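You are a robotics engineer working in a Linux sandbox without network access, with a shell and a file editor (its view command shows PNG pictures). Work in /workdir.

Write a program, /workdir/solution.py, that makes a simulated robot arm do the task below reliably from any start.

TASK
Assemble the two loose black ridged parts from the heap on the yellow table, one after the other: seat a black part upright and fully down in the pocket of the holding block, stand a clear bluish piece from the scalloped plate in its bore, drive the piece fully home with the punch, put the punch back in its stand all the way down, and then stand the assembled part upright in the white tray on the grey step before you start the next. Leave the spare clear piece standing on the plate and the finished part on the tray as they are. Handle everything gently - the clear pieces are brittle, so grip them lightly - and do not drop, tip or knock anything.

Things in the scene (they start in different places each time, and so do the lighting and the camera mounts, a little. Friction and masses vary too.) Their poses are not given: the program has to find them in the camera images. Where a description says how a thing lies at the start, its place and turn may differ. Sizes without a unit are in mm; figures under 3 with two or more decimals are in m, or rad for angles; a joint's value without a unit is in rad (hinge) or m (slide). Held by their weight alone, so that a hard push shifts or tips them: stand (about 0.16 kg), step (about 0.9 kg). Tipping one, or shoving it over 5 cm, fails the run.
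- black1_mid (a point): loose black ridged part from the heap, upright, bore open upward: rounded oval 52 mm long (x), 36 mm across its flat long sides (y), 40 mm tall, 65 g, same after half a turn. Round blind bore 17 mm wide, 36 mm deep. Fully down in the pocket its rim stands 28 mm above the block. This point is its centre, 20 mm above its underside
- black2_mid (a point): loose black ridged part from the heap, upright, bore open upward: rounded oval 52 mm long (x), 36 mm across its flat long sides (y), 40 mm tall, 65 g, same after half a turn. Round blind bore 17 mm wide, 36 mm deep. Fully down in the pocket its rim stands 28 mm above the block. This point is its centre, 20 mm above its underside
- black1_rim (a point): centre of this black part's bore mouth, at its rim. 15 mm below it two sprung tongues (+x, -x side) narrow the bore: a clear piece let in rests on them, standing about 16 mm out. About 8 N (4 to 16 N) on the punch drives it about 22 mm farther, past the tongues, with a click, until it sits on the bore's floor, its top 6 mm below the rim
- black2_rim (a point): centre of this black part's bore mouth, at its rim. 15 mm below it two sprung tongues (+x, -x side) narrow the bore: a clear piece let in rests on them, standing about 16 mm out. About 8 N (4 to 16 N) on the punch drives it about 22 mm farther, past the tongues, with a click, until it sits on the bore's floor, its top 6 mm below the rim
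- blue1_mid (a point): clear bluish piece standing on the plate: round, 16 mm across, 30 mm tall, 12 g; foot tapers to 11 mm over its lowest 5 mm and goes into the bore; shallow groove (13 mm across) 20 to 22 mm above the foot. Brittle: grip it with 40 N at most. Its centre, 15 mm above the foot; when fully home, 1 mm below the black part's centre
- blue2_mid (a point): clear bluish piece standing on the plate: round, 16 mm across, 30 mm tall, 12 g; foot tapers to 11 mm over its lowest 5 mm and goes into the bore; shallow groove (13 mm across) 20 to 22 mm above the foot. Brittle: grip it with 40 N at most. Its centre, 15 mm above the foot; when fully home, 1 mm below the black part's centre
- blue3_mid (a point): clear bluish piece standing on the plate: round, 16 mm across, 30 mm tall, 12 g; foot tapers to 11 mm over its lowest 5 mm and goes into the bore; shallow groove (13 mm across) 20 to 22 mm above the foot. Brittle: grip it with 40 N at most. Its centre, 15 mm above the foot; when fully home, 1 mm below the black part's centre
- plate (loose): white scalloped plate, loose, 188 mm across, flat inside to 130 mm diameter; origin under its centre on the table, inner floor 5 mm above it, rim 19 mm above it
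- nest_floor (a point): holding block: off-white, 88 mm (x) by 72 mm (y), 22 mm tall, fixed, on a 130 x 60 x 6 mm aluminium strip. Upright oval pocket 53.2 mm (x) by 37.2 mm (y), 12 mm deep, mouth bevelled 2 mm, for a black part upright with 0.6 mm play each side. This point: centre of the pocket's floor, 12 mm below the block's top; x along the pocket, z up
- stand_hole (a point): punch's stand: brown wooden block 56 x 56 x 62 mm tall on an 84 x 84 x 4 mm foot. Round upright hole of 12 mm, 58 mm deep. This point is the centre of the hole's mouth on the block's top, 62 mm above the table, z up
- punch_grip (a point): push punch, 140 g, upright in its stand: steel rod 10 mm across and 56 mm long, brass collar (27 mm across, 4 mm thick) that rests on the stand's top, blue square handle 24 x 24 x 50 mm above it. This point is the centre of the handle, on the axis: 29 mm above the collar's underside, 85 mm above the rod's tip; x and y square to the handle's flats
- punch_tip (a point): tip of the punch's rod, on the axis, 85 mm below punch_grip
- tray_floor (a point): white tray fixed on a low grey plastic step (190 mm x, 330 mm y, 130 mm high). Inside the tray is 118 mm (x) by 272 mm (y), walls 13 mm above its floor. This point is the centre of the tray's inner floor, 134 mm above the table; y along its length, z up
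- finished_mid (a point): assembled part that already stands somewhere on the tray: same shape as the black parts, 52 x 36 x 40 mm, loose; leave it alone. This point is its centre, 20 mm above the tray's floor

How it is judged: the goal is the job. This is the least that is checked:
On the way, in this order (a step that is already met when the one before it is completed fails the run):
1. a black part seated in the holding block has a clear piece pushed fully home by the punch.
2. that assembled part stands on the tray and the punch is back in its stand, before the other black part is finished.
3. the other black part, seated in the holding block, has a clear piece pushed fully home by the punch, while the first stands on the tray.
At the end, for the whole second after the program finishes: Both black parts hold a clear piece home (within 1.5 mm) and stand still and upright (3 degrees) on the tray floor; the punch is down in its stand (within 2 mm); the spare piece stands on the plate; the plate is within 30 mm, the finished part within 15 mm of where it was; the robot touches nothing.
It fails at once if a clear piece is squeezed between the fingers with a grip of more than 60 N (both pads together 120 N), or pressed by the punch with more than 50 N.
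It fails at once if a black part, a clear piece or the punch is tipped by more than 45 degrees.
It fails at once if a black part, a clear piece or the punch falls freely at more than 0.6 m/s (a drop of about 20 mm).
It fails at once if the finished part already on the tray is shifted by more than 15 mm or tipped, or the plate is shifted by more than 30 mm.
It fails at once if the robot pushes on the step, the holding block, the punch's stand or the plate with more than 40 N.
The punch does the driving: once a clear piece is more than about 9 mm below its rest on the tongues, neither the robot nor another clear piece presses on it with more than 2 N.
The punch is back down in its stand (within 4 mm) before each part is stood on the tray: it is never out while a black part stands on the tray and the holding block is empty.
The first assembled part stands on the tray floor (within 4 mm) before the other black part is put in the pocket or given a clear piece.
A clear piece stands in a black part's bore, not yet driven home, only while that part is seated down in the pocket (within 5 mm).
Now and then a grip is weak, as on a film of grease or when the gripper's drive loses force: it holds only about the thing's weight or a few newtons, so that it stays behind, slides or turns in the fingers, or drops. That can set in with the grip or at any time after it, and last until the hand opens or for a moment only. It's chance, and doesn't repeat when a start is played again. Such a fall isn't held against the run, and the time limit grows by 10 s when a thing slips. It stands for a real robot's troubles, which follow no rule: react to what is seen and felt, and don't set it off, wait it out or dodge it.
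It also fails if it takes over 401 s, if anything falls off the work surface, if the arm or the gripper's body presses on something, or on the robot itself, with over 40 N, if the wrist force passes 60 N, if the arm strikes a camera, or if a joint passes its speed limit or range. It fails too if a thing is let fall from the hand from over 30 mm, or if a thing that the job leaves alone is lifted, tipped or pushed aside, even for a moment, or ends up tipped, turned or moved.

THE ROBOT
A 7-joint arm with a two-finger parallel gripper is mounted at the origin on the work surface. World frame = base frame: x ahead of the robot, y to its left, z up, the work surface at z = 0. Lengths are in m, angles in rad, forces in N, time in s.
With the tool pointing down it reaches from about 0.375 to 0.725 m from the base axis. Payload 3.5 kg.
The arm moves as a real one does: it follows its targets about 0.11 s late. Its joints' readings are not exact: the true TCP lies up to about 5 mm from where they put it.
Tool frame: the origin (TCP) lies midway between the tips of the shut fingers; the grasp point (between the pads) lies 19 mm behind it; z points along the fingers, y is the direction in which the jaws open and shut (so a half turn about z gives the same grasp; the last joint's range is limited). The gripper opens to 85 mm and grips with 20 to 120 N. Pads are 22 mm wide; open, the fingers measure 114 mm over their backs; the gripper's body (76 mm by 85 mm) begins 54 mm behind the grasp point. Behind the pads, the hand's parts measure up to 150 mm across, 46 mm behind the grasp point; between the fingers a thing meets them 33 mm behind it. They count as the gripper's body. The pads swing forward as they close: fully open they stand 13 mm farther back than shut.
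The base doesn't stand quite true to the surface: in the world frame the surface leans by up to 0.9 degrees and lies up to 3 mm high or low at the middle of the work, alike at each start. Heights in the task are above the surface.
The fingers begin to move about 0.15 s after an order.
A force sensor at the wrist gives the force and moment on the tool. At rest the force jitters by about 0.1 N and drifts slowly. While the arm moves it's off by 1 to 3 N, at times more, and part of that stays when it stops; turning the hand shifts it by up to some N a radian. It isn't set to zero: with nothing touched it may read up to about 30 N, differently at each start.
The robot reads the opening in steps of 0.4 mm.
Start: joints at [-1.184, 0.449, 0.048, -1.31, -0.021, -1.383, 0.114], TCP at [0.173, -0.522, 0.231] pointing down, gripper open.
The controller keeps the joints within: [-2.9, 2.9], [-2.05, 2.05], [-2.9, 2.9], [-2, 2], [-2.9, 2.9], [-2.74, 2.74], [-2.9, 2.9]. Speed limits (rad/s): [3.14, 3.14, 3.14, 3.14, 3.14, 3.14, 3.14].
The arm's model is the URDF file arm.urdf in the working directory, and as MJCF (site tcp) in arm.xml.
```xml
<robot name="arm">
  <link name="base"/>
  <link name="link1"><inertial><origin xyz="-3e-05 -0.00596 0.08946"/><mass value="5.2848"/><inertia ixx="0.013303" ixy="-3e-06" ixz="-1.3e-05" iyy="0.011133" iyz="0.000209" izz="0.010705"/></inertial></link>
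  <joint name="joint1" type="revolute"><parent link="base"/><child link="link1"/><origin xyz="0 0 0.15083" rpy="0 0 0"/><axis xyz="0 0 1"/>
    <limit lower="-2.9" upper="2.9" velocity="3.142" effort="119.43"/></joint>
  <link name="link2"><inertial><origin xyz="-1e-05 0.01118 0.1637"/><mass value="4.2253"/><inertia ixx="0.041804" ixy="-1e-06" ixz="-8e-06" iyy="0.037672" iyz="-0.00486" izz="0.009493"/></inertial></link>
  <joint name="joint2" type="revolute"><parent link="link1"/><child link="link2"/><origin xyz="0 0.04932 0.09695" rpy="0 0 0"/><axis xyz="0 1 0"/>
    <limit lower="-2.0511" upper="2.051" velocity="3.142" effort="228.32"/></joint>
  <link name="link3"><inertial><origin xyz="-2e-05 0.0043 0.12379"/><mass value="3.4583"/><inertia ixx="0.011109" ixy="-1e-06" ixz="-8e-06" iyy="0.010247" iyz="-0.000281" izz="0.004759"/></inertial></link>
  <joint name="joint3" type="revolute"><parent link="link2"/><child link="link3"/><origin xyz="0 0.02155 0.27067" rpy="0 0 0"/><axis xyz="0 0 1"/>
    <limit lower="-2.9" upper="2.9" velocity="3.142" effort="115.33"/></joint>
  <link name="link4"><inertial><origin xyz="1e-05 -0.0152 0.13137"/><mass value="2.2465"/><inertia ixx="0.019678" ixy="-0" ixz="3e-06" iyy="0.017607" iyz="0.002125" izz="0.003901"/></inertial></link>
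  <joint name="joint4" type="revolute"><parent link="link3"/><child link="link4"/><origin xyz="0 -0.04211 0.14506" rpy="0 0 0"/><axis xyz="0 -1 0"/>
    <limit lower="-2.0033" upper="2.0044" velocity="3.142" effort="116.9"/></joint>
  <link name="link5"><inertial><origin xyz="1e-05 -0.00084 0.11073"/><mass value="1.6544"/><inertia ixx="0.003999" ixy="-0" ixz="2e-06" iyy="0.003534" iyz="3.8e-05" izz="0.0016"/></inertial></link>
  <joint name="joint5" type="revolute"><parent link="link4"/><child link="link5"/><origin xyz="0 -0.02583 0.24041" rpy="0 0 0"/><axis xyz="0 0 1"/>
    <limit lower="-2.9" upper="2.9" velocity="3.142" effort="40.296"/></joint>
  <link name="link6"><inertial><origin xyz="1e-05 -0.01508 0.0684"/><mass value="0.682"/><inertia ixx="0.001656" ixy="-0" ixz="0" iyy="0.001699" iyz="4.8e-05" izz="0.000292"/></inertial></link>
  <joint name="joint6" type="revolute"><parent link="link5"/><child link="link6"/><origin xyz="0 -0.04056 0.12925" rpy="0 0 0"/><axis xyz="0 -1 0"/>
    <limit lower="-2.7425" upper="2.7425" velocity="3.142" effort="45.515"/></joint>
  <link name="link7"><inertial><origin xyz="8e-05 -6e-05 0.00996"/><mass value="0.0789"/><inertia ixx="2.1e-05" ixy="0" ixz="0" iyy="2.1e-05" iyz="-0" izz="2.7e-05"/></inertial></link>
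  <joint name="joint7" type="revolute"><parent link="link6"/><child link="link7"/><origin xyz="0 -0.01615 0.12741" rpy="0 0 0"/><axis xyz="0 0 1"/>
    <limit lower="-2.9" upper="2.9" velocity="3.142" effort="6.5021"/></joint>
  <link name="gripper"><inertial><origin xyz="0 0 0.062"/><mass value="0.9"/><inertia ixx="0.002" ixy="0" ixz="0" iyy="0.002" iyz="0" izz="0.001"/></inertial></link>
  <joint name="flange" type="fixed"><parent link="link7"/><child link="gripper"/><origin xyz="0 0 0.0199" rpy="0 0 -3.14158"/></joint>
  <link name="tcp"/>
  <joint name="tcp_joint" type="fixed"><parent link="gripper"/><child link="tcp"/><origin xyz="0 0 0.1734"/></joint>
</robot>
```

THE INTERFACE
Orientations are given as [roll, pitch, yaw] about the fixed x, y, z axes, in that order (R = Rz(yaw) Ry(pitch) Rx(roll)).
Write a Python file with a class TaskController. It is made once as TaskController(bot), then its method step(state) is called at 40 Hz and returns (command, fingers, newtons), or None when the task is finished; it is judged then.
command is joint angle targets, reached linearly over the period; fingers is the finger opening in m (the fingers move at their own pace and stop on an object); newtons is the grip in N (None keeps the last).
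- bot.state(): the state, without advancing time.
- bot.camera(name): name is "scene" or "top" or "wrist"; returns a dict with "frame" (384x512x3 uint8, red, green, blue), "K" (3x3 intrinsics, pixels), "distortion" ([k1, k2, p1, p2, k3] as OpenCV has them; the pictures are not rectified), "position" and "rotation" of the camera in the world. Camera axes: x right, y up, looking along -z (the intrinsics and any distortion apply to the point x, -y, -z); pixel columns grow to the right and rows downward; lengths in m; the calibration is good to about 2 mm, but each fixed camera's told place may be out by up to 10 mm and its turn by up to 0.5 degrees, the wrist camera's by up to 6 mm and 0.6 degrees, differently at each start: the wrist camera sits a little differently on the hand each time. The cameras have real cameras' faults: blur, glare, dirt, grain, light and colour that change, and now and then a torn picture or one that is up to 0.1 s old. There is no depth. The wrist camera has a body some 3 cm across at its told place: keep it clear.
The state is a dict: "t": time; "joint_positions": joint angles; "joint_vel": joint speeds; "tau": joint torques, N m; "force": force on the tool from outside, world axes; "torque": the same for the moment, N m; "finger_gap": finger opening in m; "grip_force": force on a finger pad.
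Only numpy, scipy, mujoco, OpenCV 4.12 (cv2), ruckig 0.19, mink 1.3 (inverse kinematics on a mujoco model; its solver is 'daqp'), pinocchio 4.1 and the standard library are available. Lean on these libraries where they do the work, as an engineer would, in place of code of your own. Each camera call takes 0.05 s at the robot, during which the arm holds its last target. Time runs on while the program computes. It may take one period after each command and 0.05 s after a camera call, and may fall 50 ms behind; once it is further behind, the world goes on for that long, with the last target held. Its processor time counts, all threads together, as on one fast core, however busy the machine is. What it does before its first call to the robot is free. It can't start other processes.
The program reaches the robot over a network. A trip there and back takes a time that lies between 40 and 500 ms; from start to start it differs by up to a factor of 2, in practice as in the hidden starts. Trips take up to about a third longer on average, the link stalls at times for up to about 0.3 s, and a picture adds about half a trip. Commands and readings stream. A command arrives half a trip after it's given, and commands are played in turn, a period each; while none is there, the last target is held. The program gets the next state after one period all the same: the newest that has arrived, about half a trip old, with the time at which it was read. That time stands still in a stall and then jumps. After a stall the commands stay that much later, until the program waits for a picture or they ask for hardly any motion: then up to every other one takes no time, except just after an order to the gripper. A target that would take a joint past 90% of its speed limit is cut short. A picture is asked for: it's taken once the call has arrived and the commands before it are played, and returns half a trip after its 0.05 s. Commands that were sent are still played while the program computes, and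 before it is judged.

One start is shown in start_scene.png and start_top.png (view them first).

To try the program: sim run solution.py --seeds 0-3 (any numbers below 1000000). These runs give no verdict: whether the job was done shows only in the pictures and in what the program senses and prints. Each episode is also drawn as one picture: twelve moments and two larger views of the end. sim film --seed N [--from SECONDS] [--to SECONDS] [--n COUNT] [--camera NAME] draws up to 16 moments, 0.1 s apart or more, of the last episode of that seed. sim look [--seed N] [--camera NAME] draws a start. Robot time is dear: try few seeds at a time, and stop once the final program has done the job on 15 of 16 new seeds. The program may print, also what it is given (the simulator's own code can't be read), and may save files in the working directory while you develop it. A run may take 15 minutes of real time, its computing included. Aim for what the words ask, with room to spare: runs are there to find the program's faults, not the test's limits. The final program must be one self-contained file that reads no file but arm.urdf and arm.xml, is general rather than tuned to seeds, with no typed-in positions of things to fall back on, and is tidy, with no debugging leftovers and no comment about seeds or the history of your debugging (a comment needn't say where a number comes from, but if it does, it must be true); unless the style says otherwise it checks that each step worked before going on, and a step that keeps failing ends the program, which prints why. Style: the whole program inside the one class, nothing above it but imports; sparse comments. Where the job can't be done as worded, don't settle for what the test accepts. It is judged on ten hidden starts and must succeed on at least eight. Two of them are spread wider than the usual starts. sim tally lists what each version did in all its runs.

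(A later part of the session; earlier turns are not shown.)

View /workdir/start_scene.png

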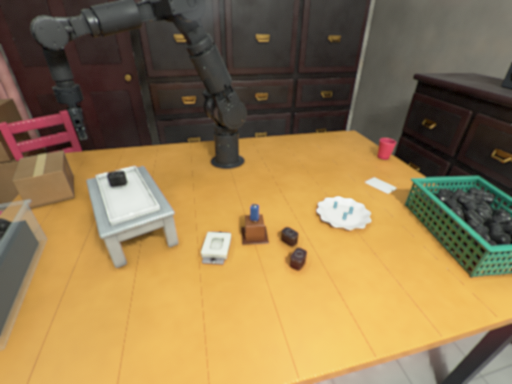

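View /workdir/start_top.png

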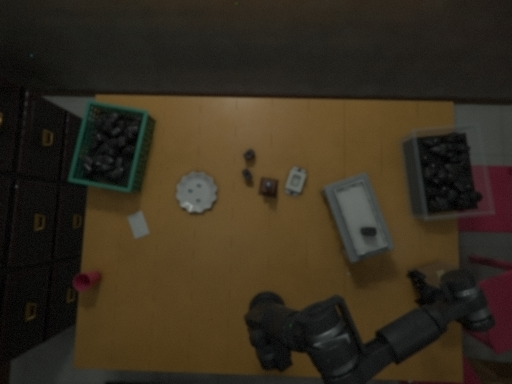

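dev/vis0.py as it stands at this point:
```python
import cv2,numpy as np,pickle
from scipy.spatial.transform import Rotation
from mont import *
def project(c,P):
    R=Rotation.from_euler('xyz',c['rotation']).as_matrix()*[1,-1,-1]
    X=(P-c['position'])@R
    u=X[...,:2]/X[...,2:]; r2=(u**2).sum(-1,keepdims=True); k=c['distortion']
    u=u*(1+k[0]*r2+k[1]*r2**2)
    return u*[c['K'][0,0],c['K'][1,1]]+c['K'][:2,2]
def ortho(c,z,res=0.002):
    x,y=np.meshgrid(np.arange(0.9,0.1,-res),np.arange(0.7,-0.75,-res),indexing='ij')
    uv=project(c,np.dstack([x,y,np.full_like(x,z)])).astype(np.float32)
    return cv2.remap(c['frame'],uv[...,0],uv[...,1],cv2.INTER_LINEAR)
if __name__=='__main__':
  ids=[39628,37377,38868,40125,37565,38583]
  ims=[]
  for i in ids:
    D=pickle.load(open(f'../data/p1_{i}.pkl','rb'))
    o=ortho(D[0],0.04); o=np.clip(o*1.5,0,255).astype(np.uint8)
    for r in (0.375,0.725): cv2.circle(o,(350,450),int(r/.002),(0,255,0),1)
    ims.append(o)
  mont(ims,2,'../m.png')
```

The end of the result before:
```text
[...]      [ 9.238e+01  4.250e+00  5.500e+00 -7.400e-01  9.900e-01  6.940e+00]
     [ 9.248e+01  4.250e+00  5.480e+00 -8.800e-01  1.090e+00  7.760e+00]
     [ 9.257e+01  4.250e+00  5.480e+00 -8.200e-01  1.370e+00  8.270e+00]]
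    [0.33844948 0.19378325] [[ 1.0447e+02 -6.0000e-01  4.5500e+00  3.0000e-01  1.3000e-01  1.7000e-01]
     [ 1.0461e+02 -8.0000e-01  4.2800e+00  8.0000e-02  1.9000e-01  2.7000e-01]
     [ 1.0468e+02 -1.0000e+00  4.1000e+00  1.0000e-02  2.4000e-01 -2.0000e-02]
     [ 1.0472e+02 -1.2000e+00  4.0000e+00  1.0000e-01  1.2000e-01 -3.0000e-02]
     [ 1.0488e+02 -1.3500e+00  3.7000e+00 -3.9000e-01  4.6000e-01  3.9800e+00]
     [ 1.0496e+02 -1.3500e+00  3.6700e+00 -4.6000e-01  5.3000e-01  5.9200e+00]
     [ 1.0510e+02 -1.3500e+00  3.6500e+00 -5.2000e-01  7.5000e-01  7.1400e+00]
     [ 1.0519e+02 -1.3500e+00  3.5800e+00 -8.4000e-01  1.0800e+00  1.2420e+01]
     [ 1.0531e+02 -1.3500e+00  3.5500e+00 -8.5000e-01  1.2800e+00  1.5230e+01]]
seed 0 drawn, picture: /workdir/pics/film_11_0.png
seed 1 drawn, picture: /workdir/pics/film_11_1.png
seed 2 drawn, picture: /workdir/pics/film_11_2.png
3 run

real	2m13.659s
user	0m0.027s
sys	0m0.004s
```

```bash
cd /workdir/dev; python -c "
from vis0 import *
for k,i in enumerate((39628,38868)):
  D,P,L=pickle.load(open(f'../data/p2_{i}.pkl','rb'))
  print([(j,c['tag']) for j,c in enumerate(D)])
  mont([D[j]['frame'] for j in (0,3,4,5,9,12,15,19,20,21,25,27)],4,f'../m{k}.png')"
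```

View /workdir/m0.png

View /workdir/m1.png

```text
[(0, 'survey'), (1, 'survey'), (2, 'survey'), (3, 'survey'), (4, 'plate'), (5, 'plate'), (6, 'plate'), (7, 'plate'), (8, 'b1'), (9, 'b1'), (10, 'b1'), (11, 'b2'), (12, 'b2'), (13, 'b2'), (14, 'punch'), (15, 'punch'), (16, 'punch'), (17, 'nest'), (18, 'nest'), (19, 'nest'), (20, 'nest'), (21, 'nest'), (22, 'nest'), (23, 'nest'), (24, 'nest'), (25, 'step'), (26, 'step'), (27, 'shut'), (28, 'shut'), (29, 'shut')]
[(0, 'survey'), (1, 'survey'), (2, 'survey'), (3, 'survey'), (4, 'plate'), (5, 'plate'), (6, 'plate'), (7, 'plate'), (8, 'b1'), (9, 'b1'), (10, 'b1'), (11, 'b2'), (12, 'b2'), (13, 'b2'), (14, 'punch'), (15, 'punch'), (16, 'punch'), (17, 'nest'), (18, 'nest'), (19, 'nest'), (20, 'nest'), (21, 'nest'), (22, 'nest'), (23, 'nest'), (24, 'nest'), (25, 'step'), (26, 'step'), (27, 'shut'), (28, 'shut'), (29, 'shut')]
```

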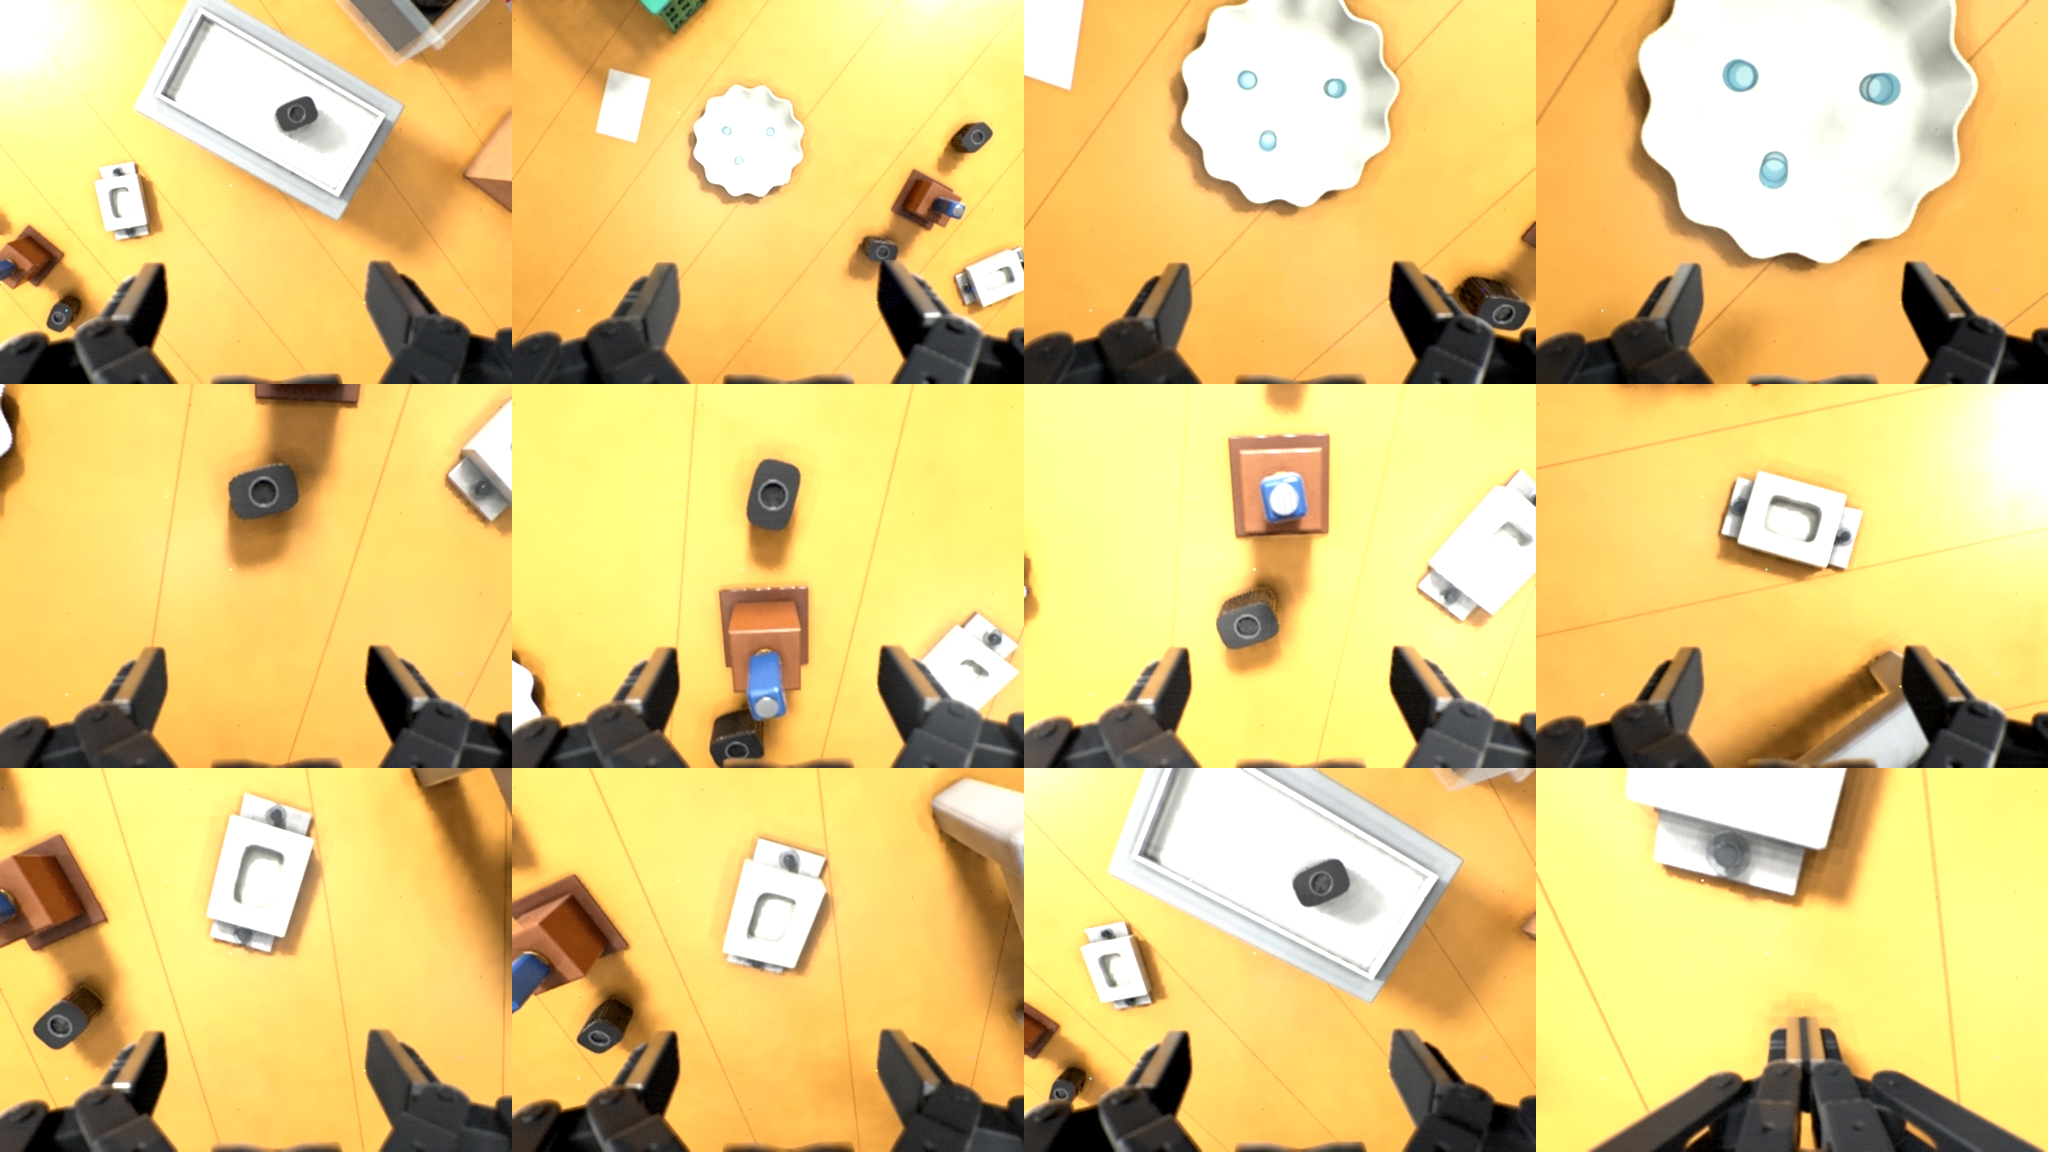

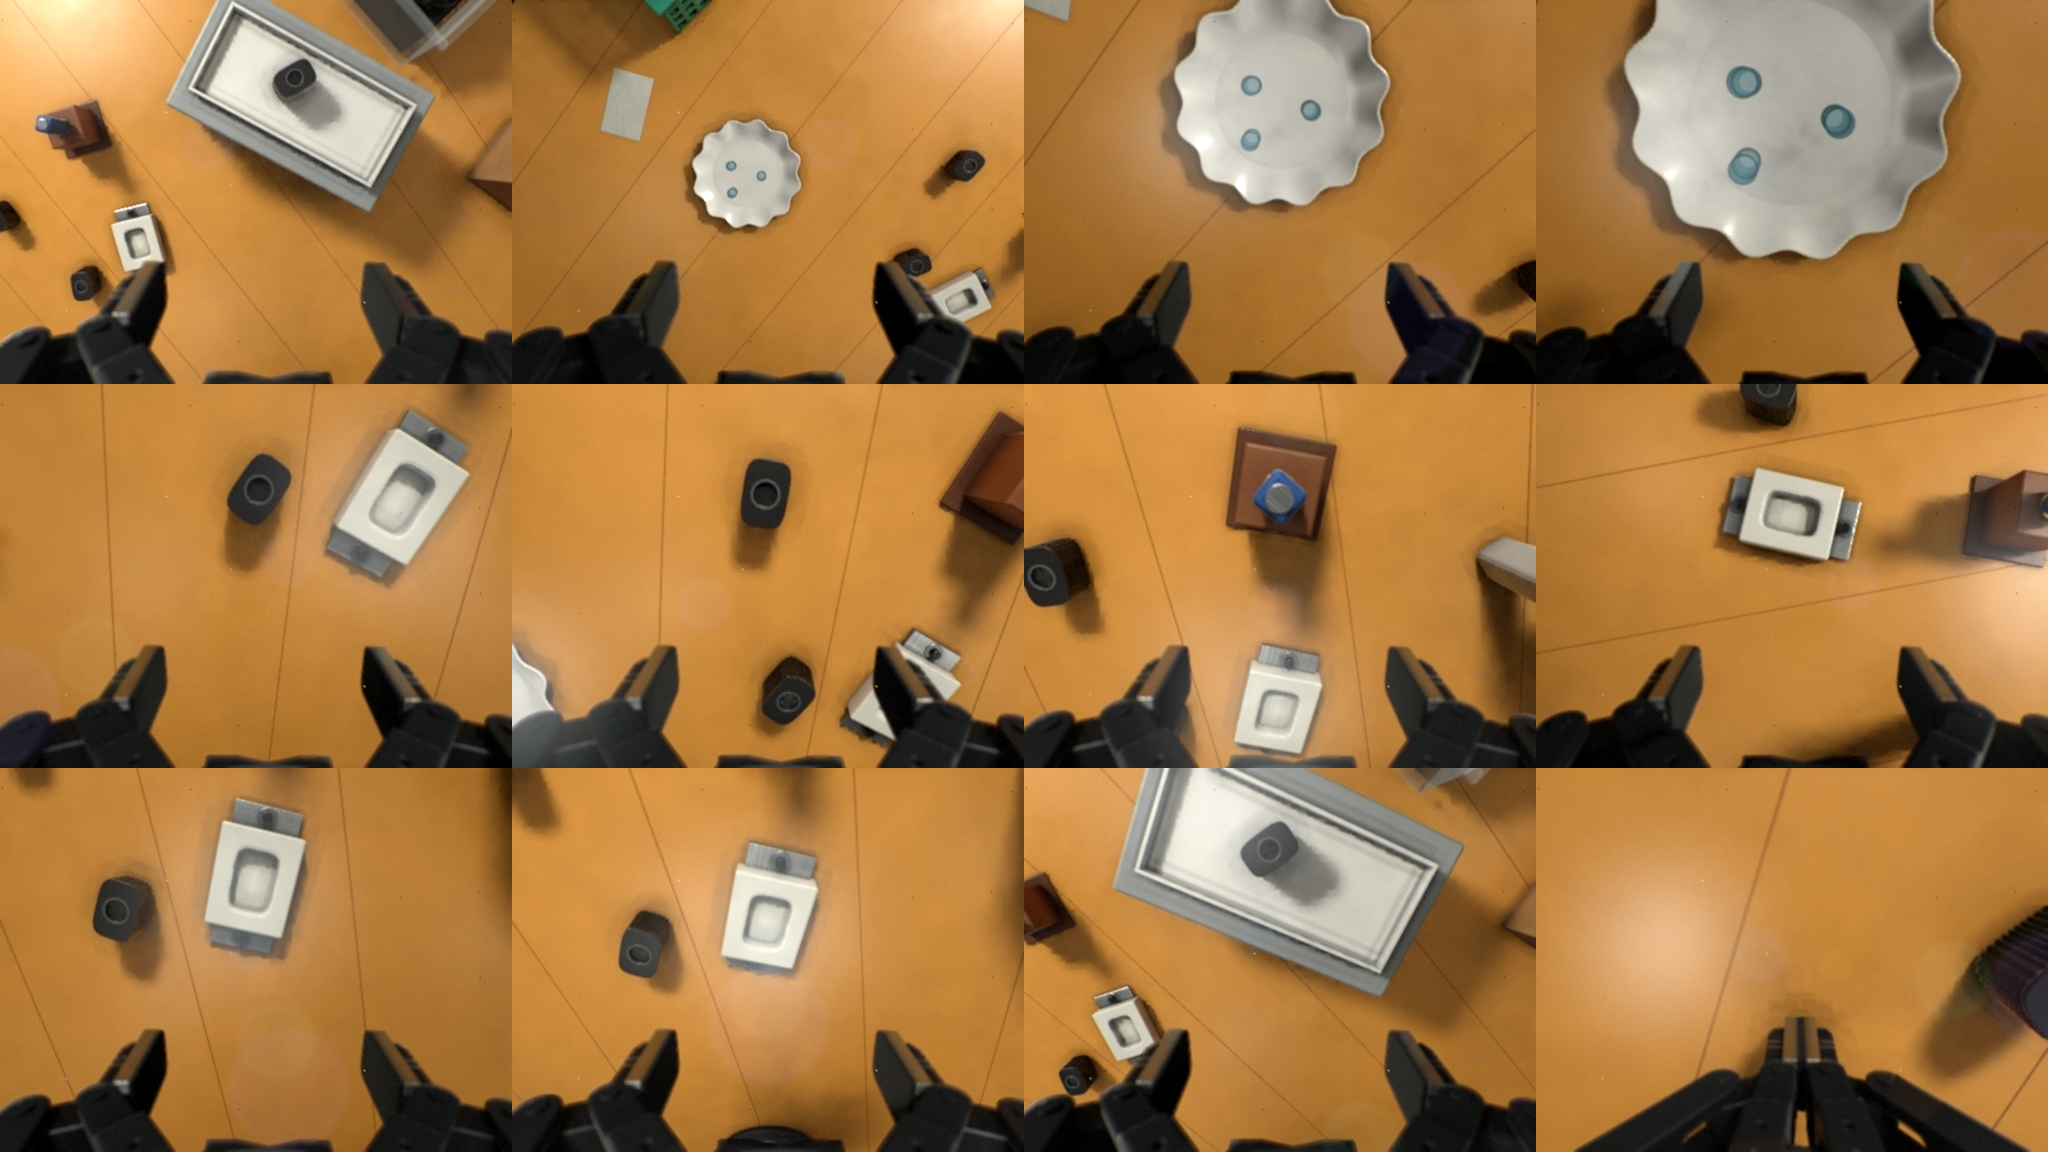

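```bash
cd /workdir/dev; cat > z.py <<'E'
from vis0 import *
def crop(c,p,z,half,n=400):
    a=np.linspace(-half,half,n); x,y=np.meshgrid(a,a); cs,sn=np.cos(p[2]),np.sin(p[2])
    uv=project(c,np.dstack([p[0]+cs*x-sn*y,p[1]+sn*x+cs*y,np.full_like(x,z)])).astype(np.float32)
    return cv2.remap(c['frame'],uv[...,0],uv[...,1],cv2.INTER_CUBIC)
if __name__=='__main__':
  ims=[]
  for k,i in enumerate((39628,38868)):
    D,P,L=pickle.load(open(f'../data/p2_{i}.pkl','rb'))
    ims+=[crop(D[9],P['b1'],.044,.04),crop(D[12],P['b2'],.044,.04),crop(D[15],P['punch'],.12,.04),crop(D[20],P['nest'],.025,.08),crop(D[5],P['p1'],.04,.025)]
    ims+=[crop(D[8],P['b1'],.044,.04),crop(D[11],P['b2'],.044,.04),crop(D[14],P['punch'],.12,.04),crop(D[23],P['nest'],.025,.08),crop(D[5],P['p2'],.04,.025)]
  mont(ims,5,'../m.png')
E
python z.py
```

View /workdir/m.png

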